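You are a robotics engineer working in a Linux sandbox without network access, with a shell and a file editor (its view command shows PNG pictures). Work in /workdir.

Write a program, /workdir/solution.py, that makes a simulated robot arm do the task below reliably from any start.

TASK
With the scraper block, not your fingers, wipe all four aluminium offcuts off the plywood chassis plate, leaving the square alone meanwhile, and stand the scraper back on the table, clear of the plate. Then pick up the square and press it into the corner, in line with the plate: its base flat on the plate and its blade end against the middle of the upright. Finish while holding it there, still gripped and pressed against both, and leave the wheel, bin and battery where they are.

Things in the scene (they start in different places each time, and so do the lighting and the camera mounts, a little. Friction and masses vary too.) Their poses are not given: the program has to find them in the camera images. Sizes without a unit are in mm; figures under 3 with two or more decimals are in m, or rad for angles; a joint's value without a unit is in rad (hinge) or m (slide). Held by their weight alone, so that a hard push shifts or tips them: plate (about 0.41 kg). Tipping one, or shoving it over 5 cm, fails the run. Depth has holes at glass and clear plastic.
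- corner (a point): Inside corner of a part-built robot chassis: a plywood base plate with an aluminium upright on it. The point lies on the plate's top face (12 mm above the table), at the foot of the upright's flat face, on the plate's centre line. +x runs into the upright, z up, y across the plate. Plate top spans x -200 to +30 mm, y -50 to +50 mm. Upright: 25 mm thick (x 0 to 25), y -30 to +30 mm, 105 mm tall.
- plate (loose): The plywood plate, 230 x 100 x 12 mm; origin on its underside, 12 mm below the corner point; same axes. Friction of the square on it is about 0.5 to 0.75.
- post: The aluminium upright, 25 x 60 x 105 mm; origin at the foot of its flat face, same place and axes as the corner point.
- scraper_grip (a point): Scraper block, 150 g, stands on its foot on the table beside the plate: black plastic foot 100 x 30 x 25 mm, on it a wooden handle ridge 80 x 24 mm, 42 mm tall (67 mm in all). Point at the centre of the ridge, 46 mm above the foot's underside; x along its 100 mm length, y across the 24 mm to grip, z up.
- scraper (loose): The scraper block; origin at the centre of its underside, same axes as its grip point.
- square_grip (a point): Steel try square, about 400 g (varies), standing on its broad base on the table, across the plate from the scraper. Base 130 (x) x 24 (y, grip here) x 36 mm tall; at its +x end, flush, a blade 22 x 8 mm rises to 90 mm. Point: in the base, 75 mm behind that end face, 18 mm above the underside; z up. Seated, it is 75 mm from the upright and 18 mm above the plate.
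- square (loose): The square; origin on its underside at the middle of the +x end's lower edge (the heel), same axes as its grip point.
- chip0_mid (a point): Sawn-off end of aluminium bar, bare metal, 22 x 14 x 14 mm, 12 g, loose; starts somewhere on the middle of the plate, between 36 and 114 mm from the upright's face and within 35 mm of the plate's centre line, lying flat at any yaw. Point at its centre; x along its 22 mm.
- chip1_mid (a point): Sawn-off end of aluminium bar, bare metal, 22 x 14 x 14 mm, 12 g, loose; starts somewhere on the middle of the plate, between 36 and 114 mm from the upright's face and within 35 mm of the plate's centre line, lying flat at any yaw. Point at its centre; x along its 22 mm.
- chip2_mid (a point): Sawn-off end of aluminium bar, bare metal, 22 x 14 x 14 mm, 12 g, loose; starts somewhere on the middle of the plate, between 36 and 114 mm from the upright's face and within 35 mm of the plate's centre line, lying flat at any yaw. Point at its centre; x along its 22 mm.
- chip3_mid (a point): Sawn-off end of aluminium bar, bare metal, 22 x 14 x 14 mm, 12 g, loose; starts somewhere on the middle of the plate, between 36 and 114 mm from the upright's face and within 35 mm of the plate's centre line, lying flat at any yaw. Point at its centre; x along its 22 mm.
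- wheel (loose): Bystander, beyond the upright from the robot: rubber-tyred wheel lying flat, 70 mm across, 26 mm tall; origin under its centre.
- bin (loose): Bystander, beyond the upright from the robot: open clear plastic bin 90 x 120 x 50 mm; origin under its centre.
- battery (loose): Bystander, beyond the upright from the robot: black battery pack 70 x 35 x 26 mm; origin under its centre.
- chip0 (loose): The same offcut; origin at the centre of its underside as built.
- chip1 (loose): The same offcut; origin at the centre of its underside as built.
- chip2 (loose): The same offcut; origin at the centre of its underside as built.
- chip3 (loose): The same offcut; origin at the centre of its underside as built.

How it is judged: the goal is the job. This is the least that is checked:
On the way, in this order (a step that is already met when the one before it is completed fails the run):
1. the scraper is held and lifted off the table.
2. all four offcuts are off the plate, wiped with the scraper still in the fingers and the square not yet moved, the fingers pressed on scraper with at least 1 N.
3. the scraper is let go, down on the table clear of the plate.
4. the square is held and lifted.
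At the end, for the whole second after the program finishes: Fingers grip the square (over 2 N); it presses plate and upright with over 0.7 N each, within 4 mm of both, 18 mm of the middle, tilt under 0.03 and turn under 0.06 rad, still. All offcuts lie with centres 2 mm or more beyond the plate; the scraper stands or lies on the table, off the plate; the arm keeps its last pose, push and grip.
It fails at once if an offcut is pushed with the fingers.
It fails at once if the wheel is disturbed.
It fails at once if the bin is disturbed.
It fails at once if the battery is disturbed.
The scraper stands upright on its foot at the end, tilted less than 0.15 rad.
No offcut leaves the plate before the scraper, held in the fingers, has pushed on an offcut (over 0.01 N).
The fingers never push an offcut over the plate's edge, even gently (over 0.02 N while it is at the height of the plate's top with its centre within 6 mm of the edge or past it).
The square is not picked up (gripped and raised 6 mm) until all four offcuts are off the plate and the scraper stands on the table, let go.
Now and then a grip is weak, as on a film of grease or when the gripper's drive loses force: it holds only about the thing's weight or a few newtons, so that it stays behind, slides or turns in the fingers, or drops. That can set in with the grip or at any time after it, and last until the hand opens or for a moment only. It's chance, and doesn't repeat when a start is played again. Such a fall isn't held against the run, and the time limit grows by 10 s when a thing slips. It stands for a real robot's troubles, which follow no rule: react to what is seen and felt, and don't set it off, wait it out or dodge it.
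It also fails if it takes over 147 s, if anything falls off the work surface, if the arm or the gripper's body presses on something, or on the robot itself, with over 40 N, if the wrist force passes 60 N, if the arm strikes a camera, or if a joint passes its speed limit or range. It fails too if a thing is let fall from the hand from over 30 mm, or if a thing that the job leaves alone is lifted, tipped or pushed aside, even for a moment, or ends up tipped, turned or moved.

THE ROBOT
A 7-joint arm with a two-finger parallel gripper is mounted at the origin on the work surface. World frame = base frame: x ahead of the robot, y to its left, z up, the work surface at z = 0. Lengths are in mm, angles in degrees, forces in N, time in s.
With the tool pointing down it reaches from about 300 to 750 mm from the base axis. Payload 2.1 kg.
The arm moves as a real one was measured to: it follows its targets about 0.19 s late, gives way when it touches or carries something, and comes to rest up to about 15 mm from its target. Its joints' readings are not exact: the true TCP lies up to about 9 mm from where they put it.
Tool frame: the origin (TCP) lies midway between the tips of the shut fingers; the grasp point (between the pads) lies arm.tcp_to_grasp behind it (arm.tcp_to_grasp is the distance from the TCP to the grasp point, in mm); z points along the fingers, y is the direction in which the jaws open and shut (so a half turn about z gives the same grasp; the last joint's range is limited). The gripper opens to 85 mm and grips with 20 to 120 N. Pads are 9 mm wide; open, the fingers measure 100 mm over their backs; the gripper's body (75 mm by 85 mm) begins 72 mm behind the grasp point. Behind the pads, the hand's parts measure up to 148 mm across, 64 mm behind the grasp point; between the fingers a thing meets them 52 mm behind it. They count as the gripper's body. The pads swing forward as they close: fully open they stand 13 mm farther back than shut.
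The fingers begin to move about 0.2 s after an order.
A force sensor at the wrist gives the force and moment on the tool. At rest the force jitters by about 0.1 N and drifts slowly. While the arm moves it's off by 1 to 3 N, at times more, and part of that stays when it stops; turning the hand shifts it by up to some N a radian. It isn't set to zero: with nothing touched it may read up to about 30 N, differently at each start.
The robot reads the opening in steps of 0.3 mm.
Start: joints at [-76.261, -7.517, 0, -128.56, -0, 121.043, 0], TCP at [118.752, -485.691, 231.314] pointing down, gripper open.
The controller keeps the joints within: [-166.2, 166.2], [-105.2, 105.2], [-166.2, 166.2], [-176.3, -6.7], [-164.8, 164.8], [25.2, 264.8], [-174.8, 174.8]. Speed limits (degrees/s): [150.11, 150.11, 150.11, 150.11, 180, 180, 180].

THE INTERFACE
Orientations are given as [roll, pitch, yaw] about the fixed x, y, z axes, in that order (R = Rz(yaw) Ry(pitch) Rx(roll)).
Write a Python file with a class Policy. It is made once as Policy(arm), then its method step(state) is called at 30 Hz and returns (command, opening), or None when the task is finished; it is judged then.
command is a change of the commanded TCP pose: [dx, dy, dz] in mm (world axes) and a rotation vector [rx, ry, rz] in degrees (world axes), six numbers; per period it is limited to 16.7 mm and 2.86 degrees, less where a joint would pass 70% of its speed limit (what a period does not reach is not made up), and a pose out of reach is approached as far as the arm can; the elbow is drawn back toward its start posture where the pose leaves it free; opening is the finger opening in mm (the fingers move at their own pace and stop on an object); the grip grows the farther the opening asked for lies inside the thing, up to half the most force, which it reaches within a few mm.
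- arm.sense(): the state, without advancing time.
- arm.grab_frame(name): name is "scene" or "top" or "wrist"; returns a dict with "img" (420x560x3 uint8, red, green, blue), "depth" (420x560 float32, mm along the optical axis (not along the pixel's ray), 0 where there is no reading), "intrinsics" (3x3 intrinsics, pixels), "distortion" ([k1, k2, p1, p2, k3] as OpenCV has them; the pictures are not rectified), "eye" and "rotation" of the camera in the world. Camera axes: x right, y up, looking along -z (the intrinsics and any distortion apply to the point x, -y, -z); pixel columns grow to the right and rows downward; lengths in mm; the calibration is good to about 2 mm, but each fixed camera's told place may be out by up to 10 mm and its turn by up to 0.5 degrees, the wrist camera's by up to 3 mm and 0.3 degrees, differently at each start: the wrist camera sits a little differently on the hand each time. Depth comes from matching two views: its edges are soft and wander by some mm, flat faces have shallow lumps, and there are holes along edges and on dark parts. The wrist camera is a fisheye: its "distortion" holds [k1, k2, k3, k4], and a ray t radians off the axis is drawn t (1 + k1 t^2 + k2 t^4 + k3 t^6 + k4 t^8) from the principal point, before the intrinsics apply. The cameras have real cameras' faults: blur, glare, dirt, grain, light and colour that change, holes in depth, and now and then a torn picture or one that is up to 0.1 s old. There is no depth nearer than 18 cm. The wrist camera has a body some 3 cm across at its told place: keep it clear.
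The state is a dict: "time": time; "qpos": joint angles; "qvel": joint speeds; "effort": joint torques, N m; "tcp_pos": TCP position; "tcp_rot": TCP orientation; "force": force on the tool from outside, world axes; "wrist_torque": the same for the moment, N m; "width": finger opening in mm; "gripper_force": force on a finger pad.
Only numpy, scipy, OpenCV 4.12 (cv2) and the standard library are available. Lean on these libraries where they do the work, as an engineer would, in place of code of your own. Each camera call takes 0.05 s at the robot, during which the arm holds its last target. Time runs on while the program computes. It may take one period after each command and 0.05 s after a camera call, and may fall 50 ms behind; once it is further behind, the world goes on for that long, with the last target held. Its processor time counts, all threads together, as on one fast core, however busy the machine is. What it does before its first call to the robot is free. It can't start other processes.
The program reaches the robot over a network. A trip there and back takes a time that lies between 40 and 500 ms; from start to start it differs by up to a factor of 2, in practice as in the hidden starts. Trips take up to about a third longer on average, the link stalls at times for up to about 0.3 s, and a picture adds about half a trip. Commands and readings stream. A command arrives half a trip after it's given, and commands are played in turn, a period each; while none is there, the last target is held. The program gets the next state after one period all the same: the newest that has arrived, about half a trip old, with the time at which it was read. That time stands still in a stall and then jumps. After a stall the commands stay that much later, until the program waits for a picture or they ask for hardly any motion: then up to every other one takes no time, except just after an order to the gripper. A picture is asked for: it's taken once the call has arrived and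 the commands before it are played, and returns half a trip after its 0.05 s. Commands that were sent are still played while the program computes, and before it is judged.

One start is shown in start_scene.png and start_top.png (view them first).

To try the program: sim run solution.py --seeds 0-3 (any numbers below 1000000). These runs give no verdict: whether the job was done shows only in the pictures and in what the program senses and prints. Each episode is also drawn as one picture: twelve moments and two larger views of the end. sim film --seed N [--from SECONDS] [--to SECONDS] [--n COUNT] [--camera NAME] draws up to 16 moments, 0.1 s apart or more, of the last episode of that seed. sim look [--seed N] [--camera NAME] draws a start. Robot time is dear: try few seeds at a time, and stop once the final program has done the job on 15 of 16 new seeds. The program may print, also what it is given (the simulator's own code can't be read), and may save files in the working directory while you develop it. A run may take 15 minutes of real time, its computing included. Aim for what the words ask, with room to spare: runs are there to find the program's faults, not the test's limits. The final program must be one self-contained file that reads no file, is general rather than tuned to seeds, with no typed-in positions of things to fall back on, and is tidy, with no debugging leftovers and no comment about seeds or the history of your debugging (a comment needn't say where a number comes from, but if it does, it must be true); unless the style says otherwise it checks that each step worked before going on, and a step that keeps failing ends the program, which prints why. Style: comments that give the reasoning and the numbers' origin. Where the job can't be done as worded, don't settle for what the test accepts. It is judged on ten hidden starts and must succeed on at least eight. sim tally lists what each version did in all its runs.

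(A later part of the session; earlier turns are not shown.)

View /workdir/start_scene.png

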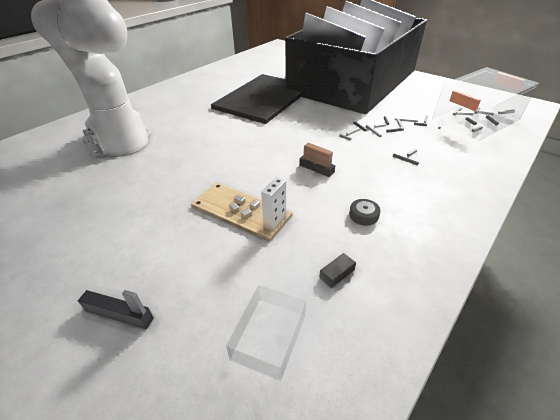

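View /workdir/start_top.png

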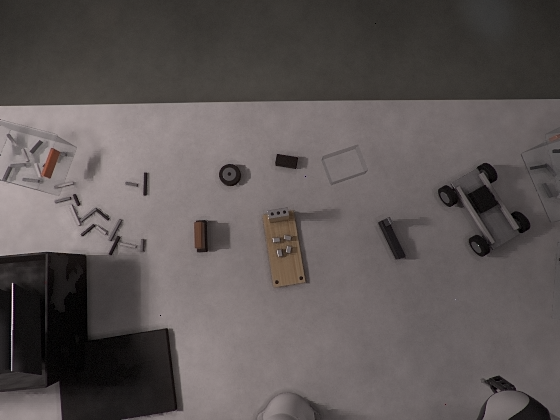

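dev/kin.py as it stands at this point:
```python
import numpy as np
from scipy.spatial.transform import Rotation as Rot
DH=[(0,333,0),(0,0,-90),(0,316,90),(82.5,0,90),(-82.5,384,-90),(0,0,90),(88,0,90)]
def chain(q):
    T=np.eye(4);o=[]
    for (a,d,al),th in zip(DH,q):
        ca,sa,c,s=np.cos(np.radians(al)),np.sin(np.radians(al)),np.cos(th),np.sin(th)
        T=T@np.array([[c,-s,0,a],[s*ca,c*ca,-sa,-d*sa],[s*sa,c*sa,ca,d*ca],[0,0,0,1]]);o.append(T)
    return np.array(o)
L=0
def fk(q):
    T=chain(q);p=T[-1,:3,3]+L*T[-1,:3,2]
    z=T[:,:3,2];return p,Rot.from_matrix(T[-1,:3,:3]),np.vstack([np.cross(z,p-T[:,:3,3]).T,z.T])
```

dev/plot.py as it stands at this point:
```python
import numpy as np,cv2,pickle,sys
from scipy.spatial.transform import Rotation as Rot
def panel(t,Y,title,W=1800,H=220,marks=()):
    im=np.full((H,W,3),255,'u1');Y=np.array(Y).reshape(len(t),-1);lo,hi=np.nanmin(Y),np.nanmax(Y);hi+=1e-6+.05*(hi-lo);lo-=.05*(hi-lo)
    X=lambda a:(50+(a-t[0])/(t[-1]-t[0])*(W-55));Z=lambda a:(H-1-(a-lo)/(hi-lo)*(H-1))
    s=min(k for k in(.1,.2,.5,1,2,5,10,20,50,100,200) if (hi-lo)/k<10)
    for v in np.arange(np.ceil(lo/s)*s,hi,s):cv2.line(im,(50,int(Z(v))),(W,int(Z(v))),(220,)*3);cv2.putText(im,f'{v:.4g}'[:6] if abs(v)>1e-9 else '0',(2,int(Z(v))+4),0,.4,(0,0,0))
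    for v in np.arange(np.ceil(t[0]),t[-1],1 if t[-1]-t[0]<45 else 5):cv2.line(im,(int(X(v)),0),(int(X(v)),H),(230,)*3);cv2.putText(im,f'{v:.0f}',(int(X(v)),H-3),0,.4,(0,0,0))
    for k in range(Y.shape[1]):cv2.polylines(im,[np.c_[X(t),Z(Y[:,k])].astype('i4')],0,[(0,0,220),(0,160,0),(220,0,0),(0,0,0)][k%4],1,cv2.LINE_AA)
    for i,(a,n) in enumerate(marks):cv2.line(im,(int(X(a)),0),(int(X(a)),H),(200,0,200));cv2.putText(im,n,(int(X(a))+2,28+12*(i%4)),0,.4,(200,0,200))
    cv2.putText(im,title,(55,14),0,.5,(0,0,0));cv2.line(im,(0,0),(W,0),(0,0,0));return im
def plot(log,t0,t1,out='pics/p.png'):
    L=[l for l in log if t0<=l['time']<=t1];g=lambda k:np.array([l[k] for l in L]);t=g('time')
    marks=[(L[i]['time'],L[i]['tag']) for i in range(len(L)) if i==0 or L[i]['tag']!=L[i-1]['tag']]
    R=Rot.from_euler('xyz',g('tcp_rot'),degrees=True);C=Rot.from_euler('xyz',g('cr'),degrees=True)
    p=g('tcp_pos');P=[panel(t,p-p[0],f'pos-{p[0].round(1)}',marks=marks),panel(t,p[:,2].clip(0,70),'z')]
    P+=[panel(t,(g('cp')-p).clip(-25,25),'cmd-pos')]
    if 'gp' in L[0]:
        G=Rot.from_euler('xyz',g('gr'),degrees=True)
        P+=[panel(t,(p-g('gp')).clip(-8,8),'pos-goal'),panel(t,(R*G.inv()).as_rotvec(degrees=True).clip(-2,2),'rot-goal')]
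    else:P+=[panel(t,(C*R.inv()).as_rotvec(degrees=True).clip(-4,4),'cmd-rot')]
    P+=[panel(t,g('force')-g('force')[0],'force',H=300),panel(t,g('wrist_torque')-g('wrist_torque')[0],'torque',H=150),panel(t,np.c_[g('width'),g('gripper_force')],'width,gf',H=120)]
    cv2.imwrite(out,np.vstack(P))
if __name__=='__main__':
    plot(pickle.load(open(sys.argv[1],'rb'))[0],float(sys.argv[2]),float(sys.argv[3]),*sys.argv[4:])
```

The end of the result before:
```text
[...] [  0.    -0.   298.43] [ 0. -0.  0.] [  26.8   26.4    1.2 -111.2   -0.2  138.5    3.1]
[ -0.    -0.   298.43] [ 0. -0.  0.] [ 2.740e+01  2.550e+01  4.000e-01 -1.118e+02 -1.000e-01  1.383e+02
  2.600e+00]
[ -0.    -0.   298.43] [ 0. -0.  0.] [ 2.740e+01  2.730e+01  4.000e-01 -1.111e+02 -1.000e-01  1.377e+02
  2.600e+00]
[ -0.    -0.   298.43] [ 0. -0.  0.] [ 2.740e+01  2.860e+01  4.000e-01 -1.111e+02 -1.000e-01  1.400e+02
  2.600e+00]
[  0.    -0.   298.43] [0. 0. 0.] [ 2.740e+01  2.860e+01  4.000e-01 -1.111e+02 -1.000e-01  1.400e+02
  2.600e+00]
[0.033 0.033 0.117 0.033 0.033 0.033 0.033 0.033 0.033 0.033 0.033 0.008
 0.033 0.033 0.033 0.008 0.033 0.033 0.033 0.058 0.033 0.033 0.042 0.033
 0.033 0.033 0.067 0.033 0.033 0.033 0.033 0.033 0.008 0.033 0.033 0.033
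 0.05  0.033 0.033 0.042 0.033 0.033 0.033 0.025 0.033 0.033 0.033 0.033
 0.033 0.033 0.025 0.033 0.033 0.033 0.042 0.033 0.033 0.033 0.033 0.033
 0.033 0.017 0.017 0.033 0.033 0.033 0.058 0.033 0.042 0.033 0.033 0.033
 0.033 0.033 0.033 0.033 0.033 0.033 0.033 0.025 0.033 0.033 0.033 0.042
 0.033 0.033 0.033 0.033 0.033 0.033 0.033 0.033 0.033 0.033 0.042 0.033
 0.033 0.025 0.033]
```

```bash
cd /workdir; sed -i 's/^L=0/L=298.43/' dev/kin.py; cat > dev/id.py <<'E'
import sys;sys.path.insert(0,'dev')
from kin import *;import pickle,cv2
from plot import panel
def qcmd(log,k):
    q=np.radians(log[0]['qpos']);q0=q.copy();o=[];W=np.array([1e-3]*3+[1]*3)
    for l in log:
        for it in range(2):
            p,R,J=fk(q);e=np.r_[l['cp']-p,(Rot.from_euler('xyz',l['cr'],degrees=True)*R.inv()).as_rotvec()]*W;J=J*W[:,None]
            Ji=np.linalg.pinv(J);q=q+Ji@e+(it==0)*k*(np.eye(7)-Ji@J)@(q0-q)
        o.append(q)
    return np.degrees(o)
if __name__=='__main__':
    log,fr=pickle.load(open('data/e1_0.pkl','rb'))
    t=np.array([l['time'] for l in log]);q=np.array([l['qpos'] for l in log]);ef=np.array([l['effort'] for l in log])
    Q=[qcmd(log,k) for k in(0,.02,.2)]
    cv2.imwrite('pics/p.png',np.vstack([panel(t,np.c_[tuple(x[:,j] for x in Q)+(q[:,j],)],f'j{j+1}',H=300) for j in(2,4)]+[panel(t,np.c_[tuple(x[:,j]-q[:,j] for x in Q)].clip(-3,3),f'j{j+1}') for j in(0,2,4)]))
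    m=t>29
    cv2.imwrite('pics/p2.png',np.vstack([panel(t[m],np.c_[Q[1][m,j]-q[m,j][0],q[m,j]-q[m,j][0],(ef[m,j]-ef[m,j][0])/[5,5,5,5,1,1,1][j]],f'j{j+1}') for j in range(7)]))
E
python3 dev/id.py
```

View /workdir/pics/p.png

View /workdir/pics/p2.png

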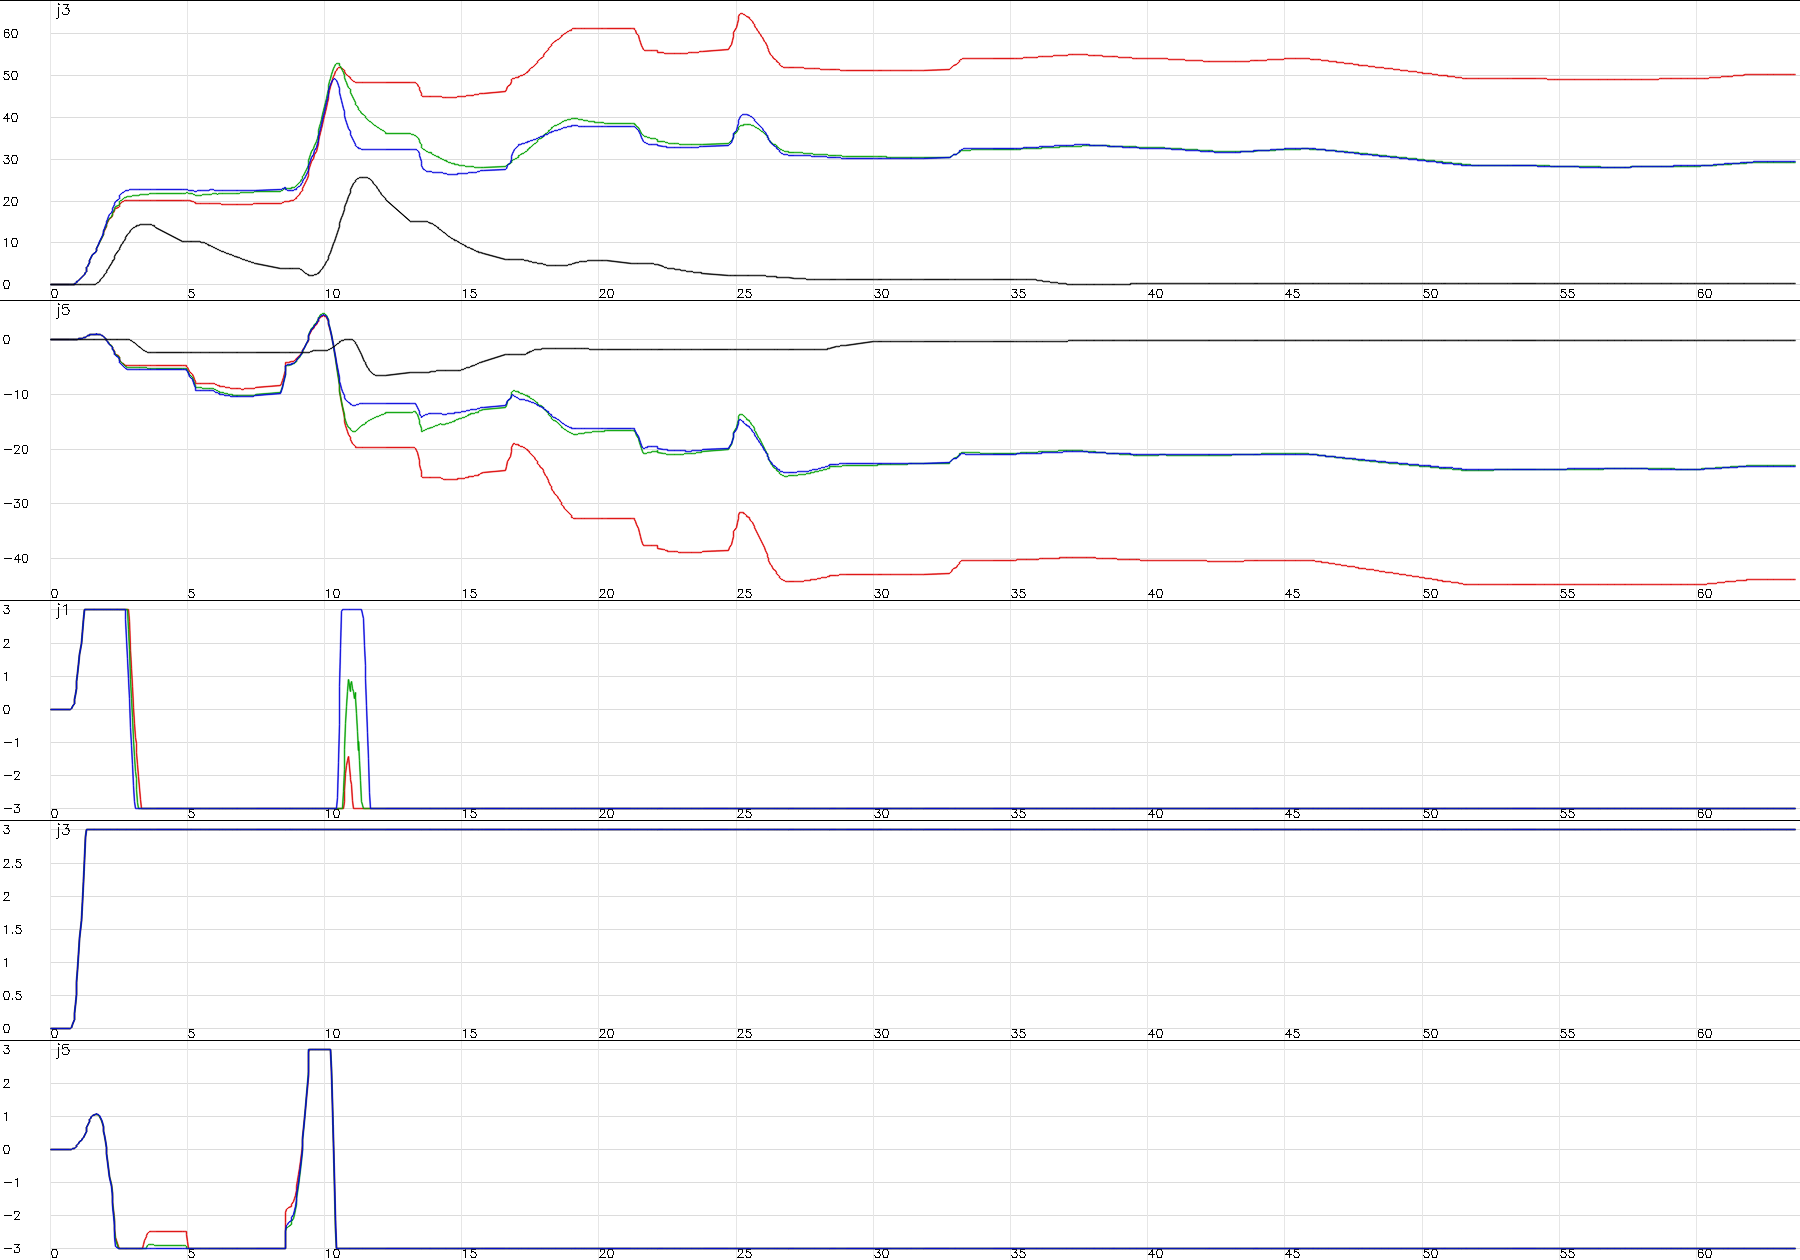

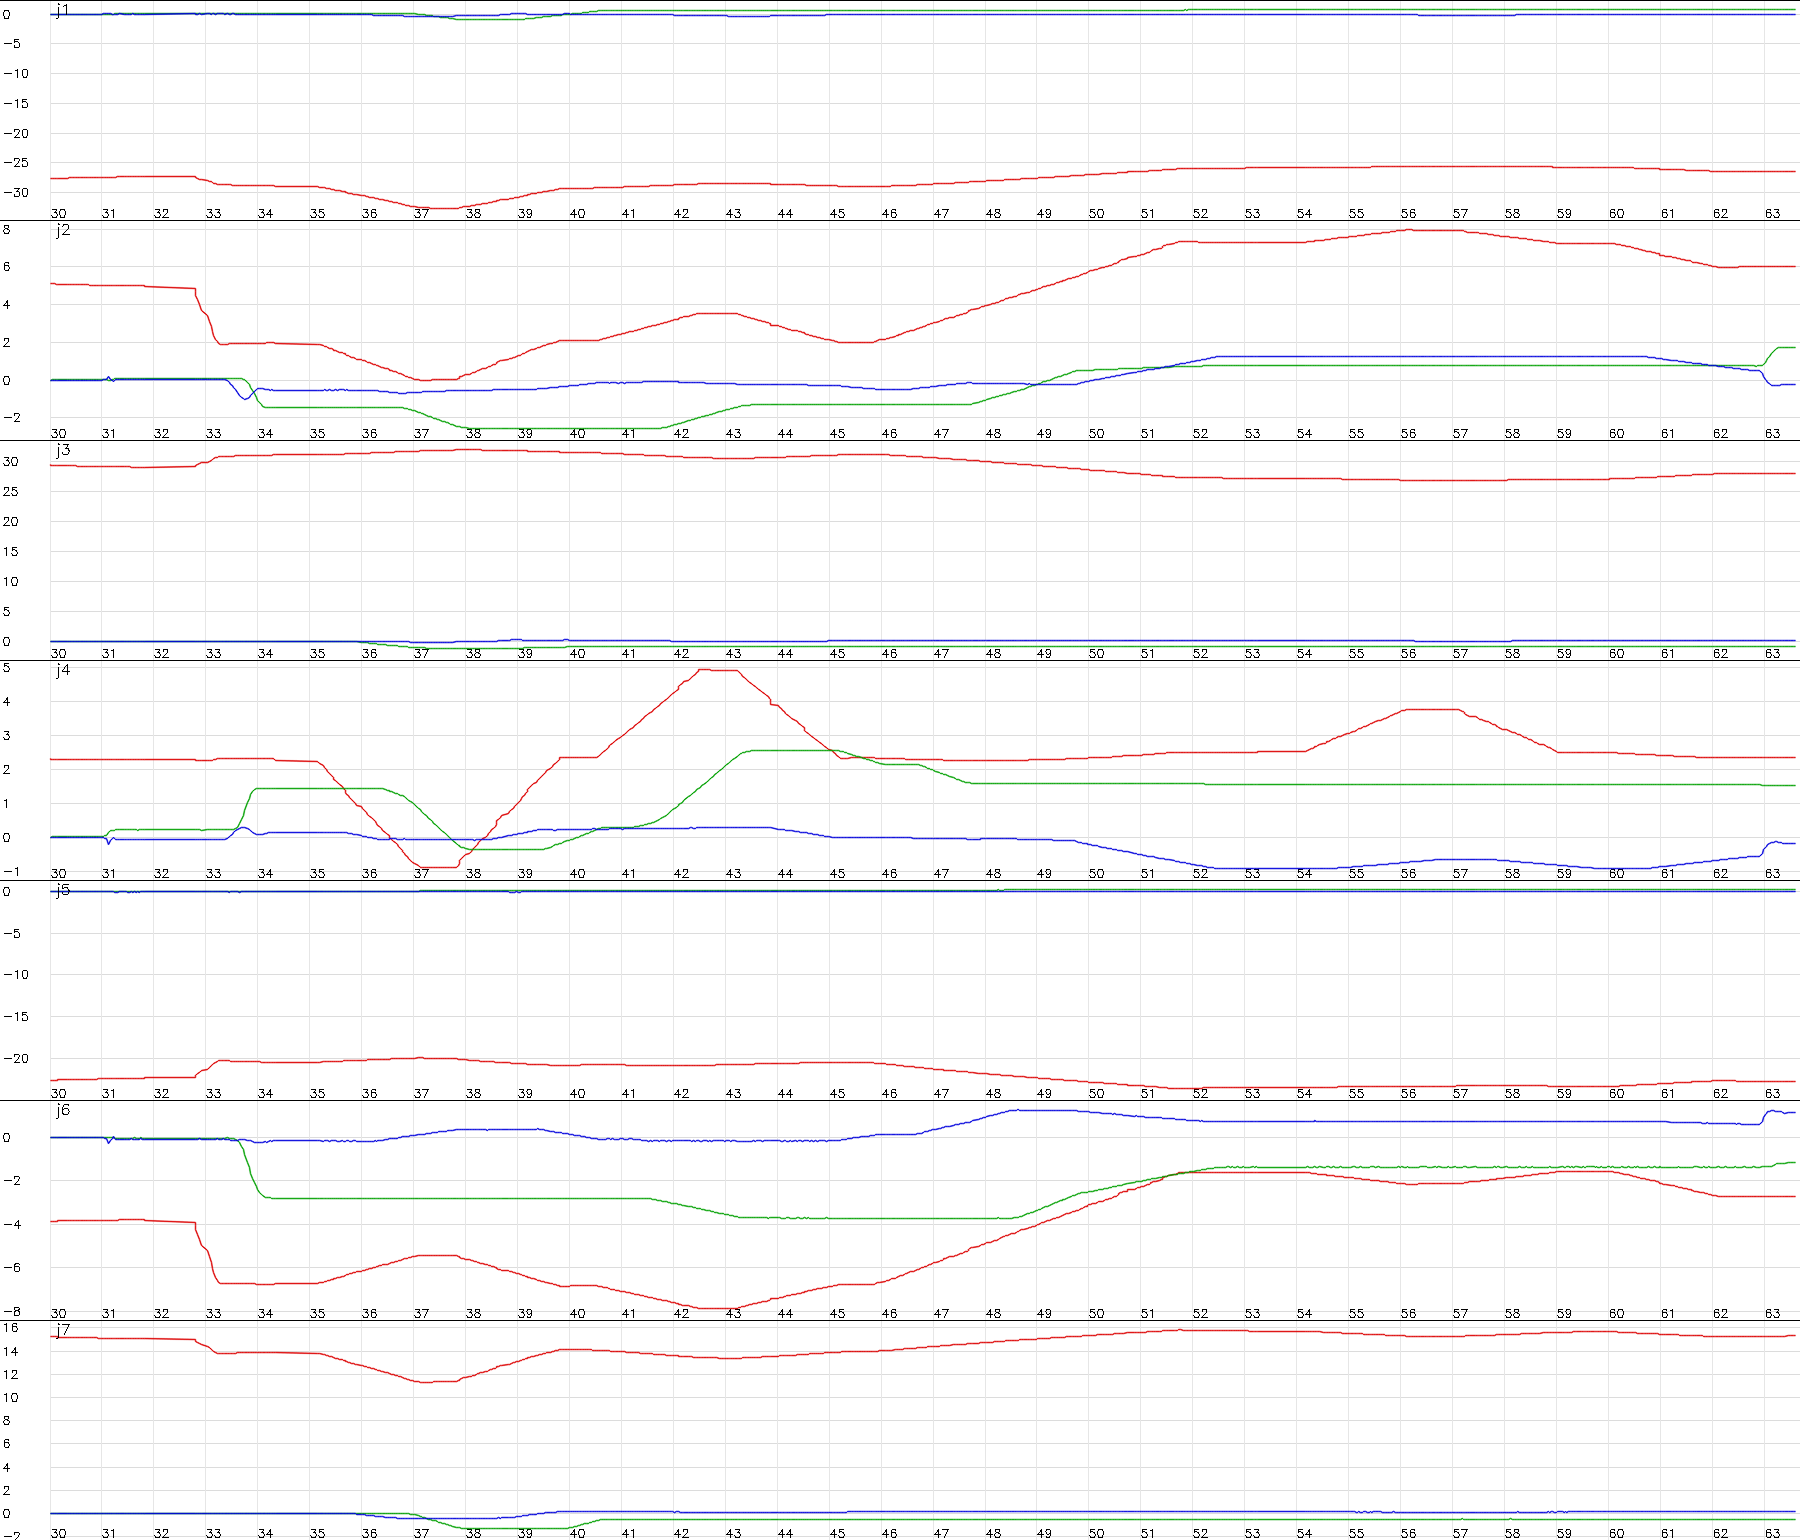

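```bash
cd /workdir; cat > dev/id.py <<'E'
import sys;sys.path.insert(0,'dev')
from kin import *;import pickle,cv2
from plot import panel
np.set_printoptions(precision=3,suppress=True,linewidth=150)
def qcmd(log,k,mask=np.array([0,0,1,0,0,0,0])):
    q=np.radians(log[0]['qpos']);q0=q.copy();o=[];W=np.array([1e-3]*3+[1]*3)
    for l in log:
        for it in range(2):
            p,R,J=fk(q);e=np.r_[l['cp']-p,(Rot.from_euler('xyz',l['cr'],degrees=True)*R.inv()).as_rotvec()]*W;J=J*W[:,None]
            Ji=np.linalg.pinv(J);q=q+Ji@e+(it==0)*k*(np.eye(7)-Ji@J)@((q0-q)*mask)
        o.append(q)
    return np.degrees(o)
def greg(q):
    T=chain(q);Y=np.zeros((7,28))
    for i in range(7):
        for j in range(i+1):
            z=T[j,:3,2];Y[j,4*i]=np.cross(z,T[i,:3,3]-T[j,:3,3])[2]/1000
            for a in range(3):Y[j,4*i+1+a]=np.cross(z,T[i,:3,a])[2]
    return Y
if __name__=='__main__':
    log,fr=pickle.load(open('data/e1_0.pkl','rb'))
    t=np.array([l['time'] for l in log]);q=np.array([l['qpos'] for l in log]);ef=np.array([l['effort'] for l in log]);qd=np.radians([l['qvel'] for l in log])
    Qs=[qcmd(log,k) for k in(.03,.04,.05)]
    cv2.imwrite('pics/p.png',np.vstack([panel(t,np.c_[tuple(x[:,j] for x in Qs)+(q[:,j],)],f'j{j+1}',H=400) for j in(2,4)]))
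    G=np.array([greg(np.radians(x)) for x in q]);Js=np.array([fk(np.radians(x))[2] for x in q]);Js[:,:3]/=1000
    for Q in Qs:
     for d in(19,20,21,22):
      idx=np.array([i for i in range(d,len(t)) if t[i]-t[i-d]<d/30+.08 and abs(qd[i]).max()<.1 and t[i]>20])
      A=[];b=[]
      for i in idx:
        e=np.radians(Q[i-d]-q[i]);J=Js[i]
        A.append(np.c_[np.diag(e),J[:3].T@J[:3]@e,J[3:].T@J[3:]@e,-np.diag(qd[i]),-J[:3].T@J[:3]@qd[i],G[i]]);b.append(ef[i])
      A=np.vstack(A);b=np.hstack(b);c=np.linalg.lstsq(A,b,rcond=1e-7)[0];print(d,c[:17].round(1),(A@c-b).reshape(-1,7).std(0))
E
python3 dev/id.py
```

View /workdir/pics/p.png

```text
19 [-14.7  47.4  72.2  10.9  23.2  24.5   3.2 338.6  19.6 -29.8   8.1   4.4   1.4  -6.7   0.2   0.5  43.4] [0.359 0.327 0.118 0.333 0.14  0.239 0.056]
20 [-16.6  48.   72.3  10.8  21.2  24.8   3.  345.8  20.4 -30.7   6.9   3.5   1.3  -8.   -0.1   0.6  36.1] [0.358 0.262 0.115 0.298 0.144 0.245 0.056]
21 [-18.2  48.4  72.5  10.7  18.8  24.9   3.1 350.7  20.7 -31.9   6.3   2.7   0.8 -13.1  -0.6   0.6  28.6] [0.358 0.25  0.114 0.282 0.144 0.251 0.054]
22 [-19.7  48.9  72.8  10.6  18.   25.    3.4 352.8  20.3 -33.5   7.7   0.7  -0.2 -14.1  -1.3   0.4  21.4] [0.358 0.24  0.121 0.284 0.141 0.255 0.052]
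19 [ -7.9  48.   74.   11.   29.5  24.2   2.2 333.7  22.  -26.8   8.7   4.5   1.2  -5.    0.3   1.   42.3] [0.345 0.327 0.143 0.348 0.14  0.238 0.059]
20 [ -9.3  48.8  74.6  10.8  28.1  24.5   1.9 340.4  22.9 -28.2   7.5   4.2   1.   -6.4   0.    1.   34.9] [0.344 0.263 0.14  0.315 0.145 0.245 0.059]
21 [-10.5  49.2  76.7  10.7  25.8  24.6   1.9 344.9  23.3 -29.8   6.9   4.4   0.5 -11.   -0.5   1.   27.5] [0.345 0.252 0.137 0.3   0.145 0.252 0.058]
22 [-11.7  49.8  78.2  10.6  24.8  24.7   2.1 346.6  23.  -31.9   8.4   3.2  -0.4 -12.4  -1.3   0.8  20.3] [0.346 0.243 0.142 0.302 0.143 0.256 0.055]
19 [ -5.9  48.5  46.7  11.1  34.1  24.2   1.9 332.9  22.5 -25.2   9.1  -4.1   1.4  -5.1   0.2   1.   41.1] [0.339 0.327 0.176 0.349 0.145 0.239 0.06 ]
20 [ -7.2  49.4  47.8  10.9  33.6  24.4   1.7 339.3  23.4 -26.8   7.9  -4.4   1.1  -6.6  -0.1   1.1  33.8] [0.339 0.261 0.174 0.317 0.149 0.246 0.06 ]
21 [ -8.3  49.8  51.6  10.8  31.6  24.6   1.7 343.5  23.8 -28.5   7.2  -3.9   0.6 -11.2  -0.6   1.1  26.5] [0.34  0.25  0.172 0.303 0.15  0.252 0.059]
22 [ -9.3  50.4  55.5  10.6  30.6  24.6   1.9 345.1  23.5 -30.7   8.6  -4.3  -0.4 -12.9  -1.3   0.9  19.5] [0.34  0.242 0.174 0.306 0.147 0.257 0.057]
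```

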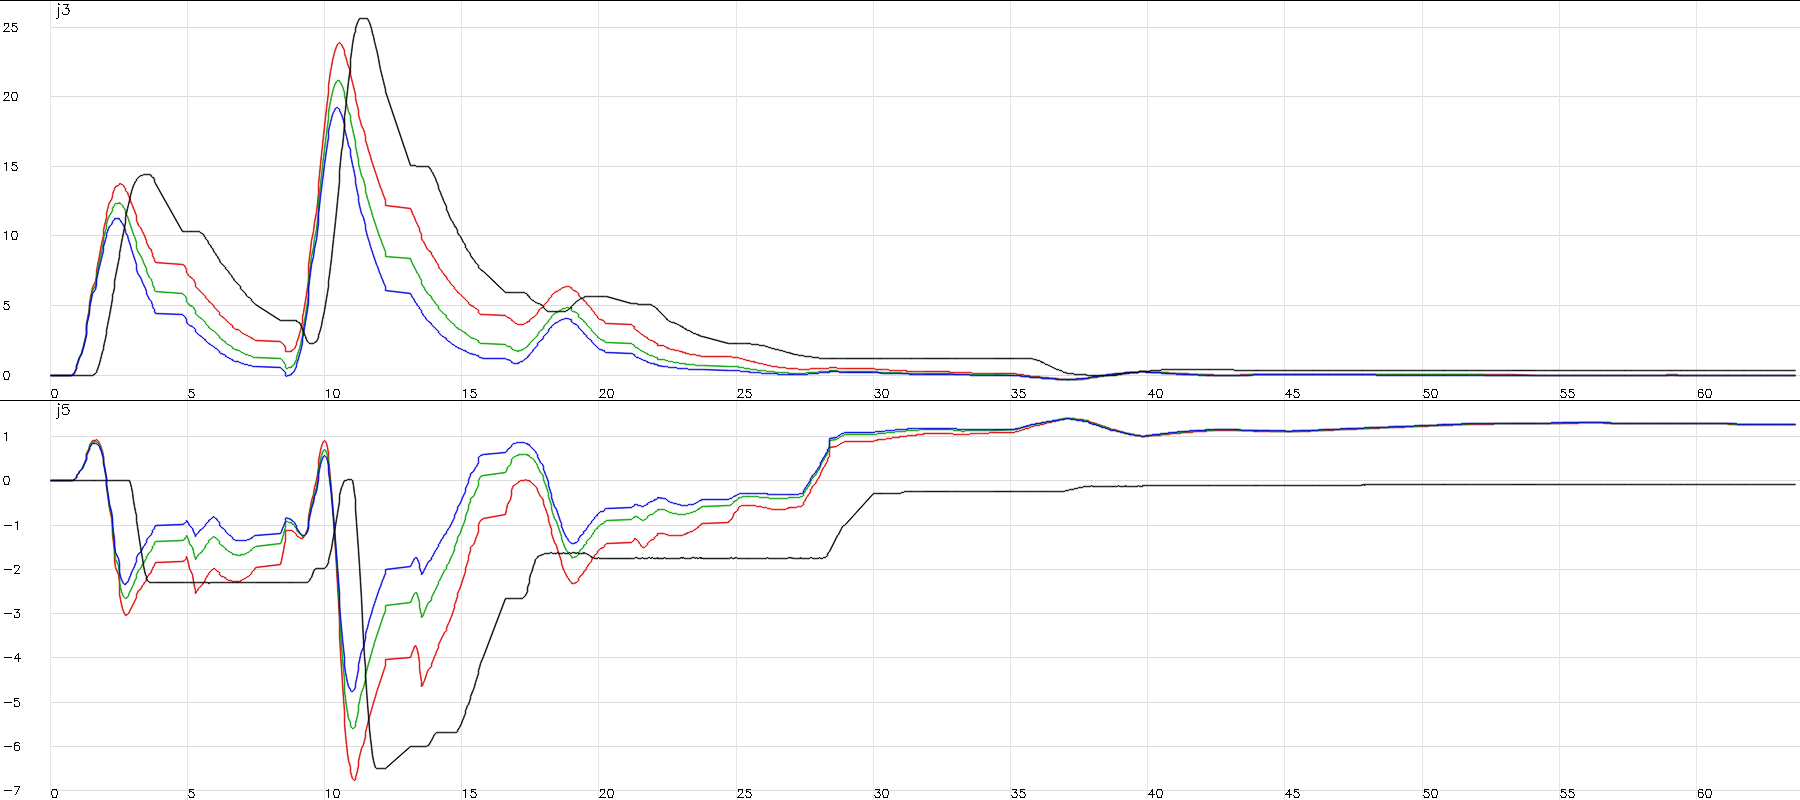

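```bash
cd /workdir; cat > dev/id2.py <<'E'
from id import *
log,fr=pickle.load(open('data/e1_0.pkl','rb'))
t=np.array([l['time'] for l in log]);q=np.array([l['qpos'] for l in log]);ef=np.array([l['effort'] for l in log]);qd=np.radians([l['qvel'] for l in log])
G=np.array([greg(np.radians(x)) for x in q]);Js=np.array([fk(np.radians(x))[2] for x in q]);Js[:,:3]/=1000
for k in(.02,.025,.03):
    Q=qcmd(log,k)
    for d in(19,20,21):
      idx=np.array([i for i in range(d,len(t)) if t[i]-t[i-d]<d/30+.08 and abs(qd[i]).max()<.05 and t[i]>27])
      A=[];b=[]
      for i in idx:
        e=np.radians(Q[i-d]-q[i]);J=Js[i]
        A.append(np.c_[np.diag(e),J[:3].T@J[:3]@e,J[3:].T@J[3:]@e,-np.diag(qd[i]),-J[:3].T@J[:3]@qd[i],G[i],np.eye(7)]);b.append(ef[i])
      A=np.vstack(A);b=np.hstack(b);c=np.linalg.lstsq(A,b,rcond=1e-7)[0];print(k,d,c[:17].round(1),(A@c-b).reshape(-1,7).std(0))
# Panda nominal gravity
M=[(4.970684,[.003875,.002081,-.04762]),(.646926,[-.003141,-.02872,.003495]),(3.228604,[.027518,.039252,-.066502]),(3.587895,[-.05317,.104419,.027454]),(1.225946,[-.011953,.041065,-.038437]),(1.666555,[.060149,-.014117,-.010517]),(.735522,[.010517,-.004252,.061597])]
Q=qcmd(log,.025);d=20
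Kq=np.diag([40,30,50,25,35,25,10.]);Kx=np.diag([400,400,400,15,15,15.])
idx=np.array([i for i in range(d,len(t)) if t[i]-t[i-d]<d/30+.08 and abs(qd[i]).max()<.2])
S=np.array([(Kq+Js[i].T@Kx@Js[i])@np.radians(Q[i-d]-q[i]) for i in idx])
c=np.linalg.lstsq(G[idx].reshape(-1,28),(ef[idx]-S).ravel(),rcond=1e-6)[0]
T=ef[idx]-G[idx]@c
cv2.imwrite('pics/p.png',np.vstack([panel(t[idx],np.c_[S[:,j],T[:,j],np.clip(qd[idx,j]*30,-.5,.5)].clip(-4,4),f'j{j+1}') for j in range(7)]))
E
cd dev; ln -sf ../data data; ln -sf ../pics pics; python3 id2.py
```

View /workdir/pics/p.png

```text
0.02 19 [-10.2  45.5  -5.   13.9   0.2  24.9  16.5 372.9   4.4 -16.3   2.6  -8.1   5.6  -6.3  -8.2   2.6  48. ] [0.29  0.146 0.067 0.171 0.101 0.223 0.065]
0.02 20 [-11.2  45.6  -2.9  13.7  -0.5  25.2  16.8 375.6   4.4 -18.2   2.2 -11.7   4.2  -6.8  -9.6   2.2  42.3] [0.286 0.14  0.068 0.165 0.102 0.228 0.067]
0.02 21 [-12.1  45.7  -1.7  13.4  -1.4  25.4  17.1 377.2   4.4 -20.4   2.  -16.    2.7  -7.  -11.    1.8  36.5] [0.284 0.151 0.075 0.164 0.103 0.232 0.07 ]
0.025 19 [ 52.4  47.3   8.7  13.6  13.4  25.   12.1 362.7   9.7   0.7   3.3  -9.9   5.3  -9.8  -7.3   1.2  46.8] [0.225 0.144 0.075 0.183 0.107 0.225 0.046]
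0.025 20 [ 50.8  47.6  10.9  13.4  12.1  25.2  12.2 365.1   9.8  -2.9   3.  -13.    4.  -10.9  -8.7   0.8  40.6] [0.224 0.139 0.074 0.178 0.108 0.231 0.049]
0.025 21 [ 49.3  47.7  12.2  13.1  10.4  25.4  12.3 366.3   9.9  -6.7   2.7 -16.8   2.6 -11.6 -10.    0.4  34.2] [0.226 0.149 0.079 0.178 0.11  0.235 0.053]
0.03 19 [ 64.2  47.1  25.3  13.6  36.6  24.9  12.6 363.9   8.8   4.6   3.3  -4.2   5.1  -6.9  -7.6   1.3  47.2] [0.153 0.146 0.067 0.182 0.093 0.224 0.042]
0.03 20 [ 62.9  47.4  26.7  13.3  35.8  25.1  12.6 366.3   9.    0.8   3.   -7.6   3.8  -8.5  -8.9   0.8  40.7] [0.153 0.139 0.065 0.177 0.095 0.23  0.045]
0.03 21 [ 61.6  47.6  27.7  13.   34.4  25.3  12.6 367.4   9.   -3.3   2.9 -11.5   2.4  -9.8 -10.2   0.4  34.2] [0.159 0.15  0.071 0.177 0.097 0.234 0.049]
```

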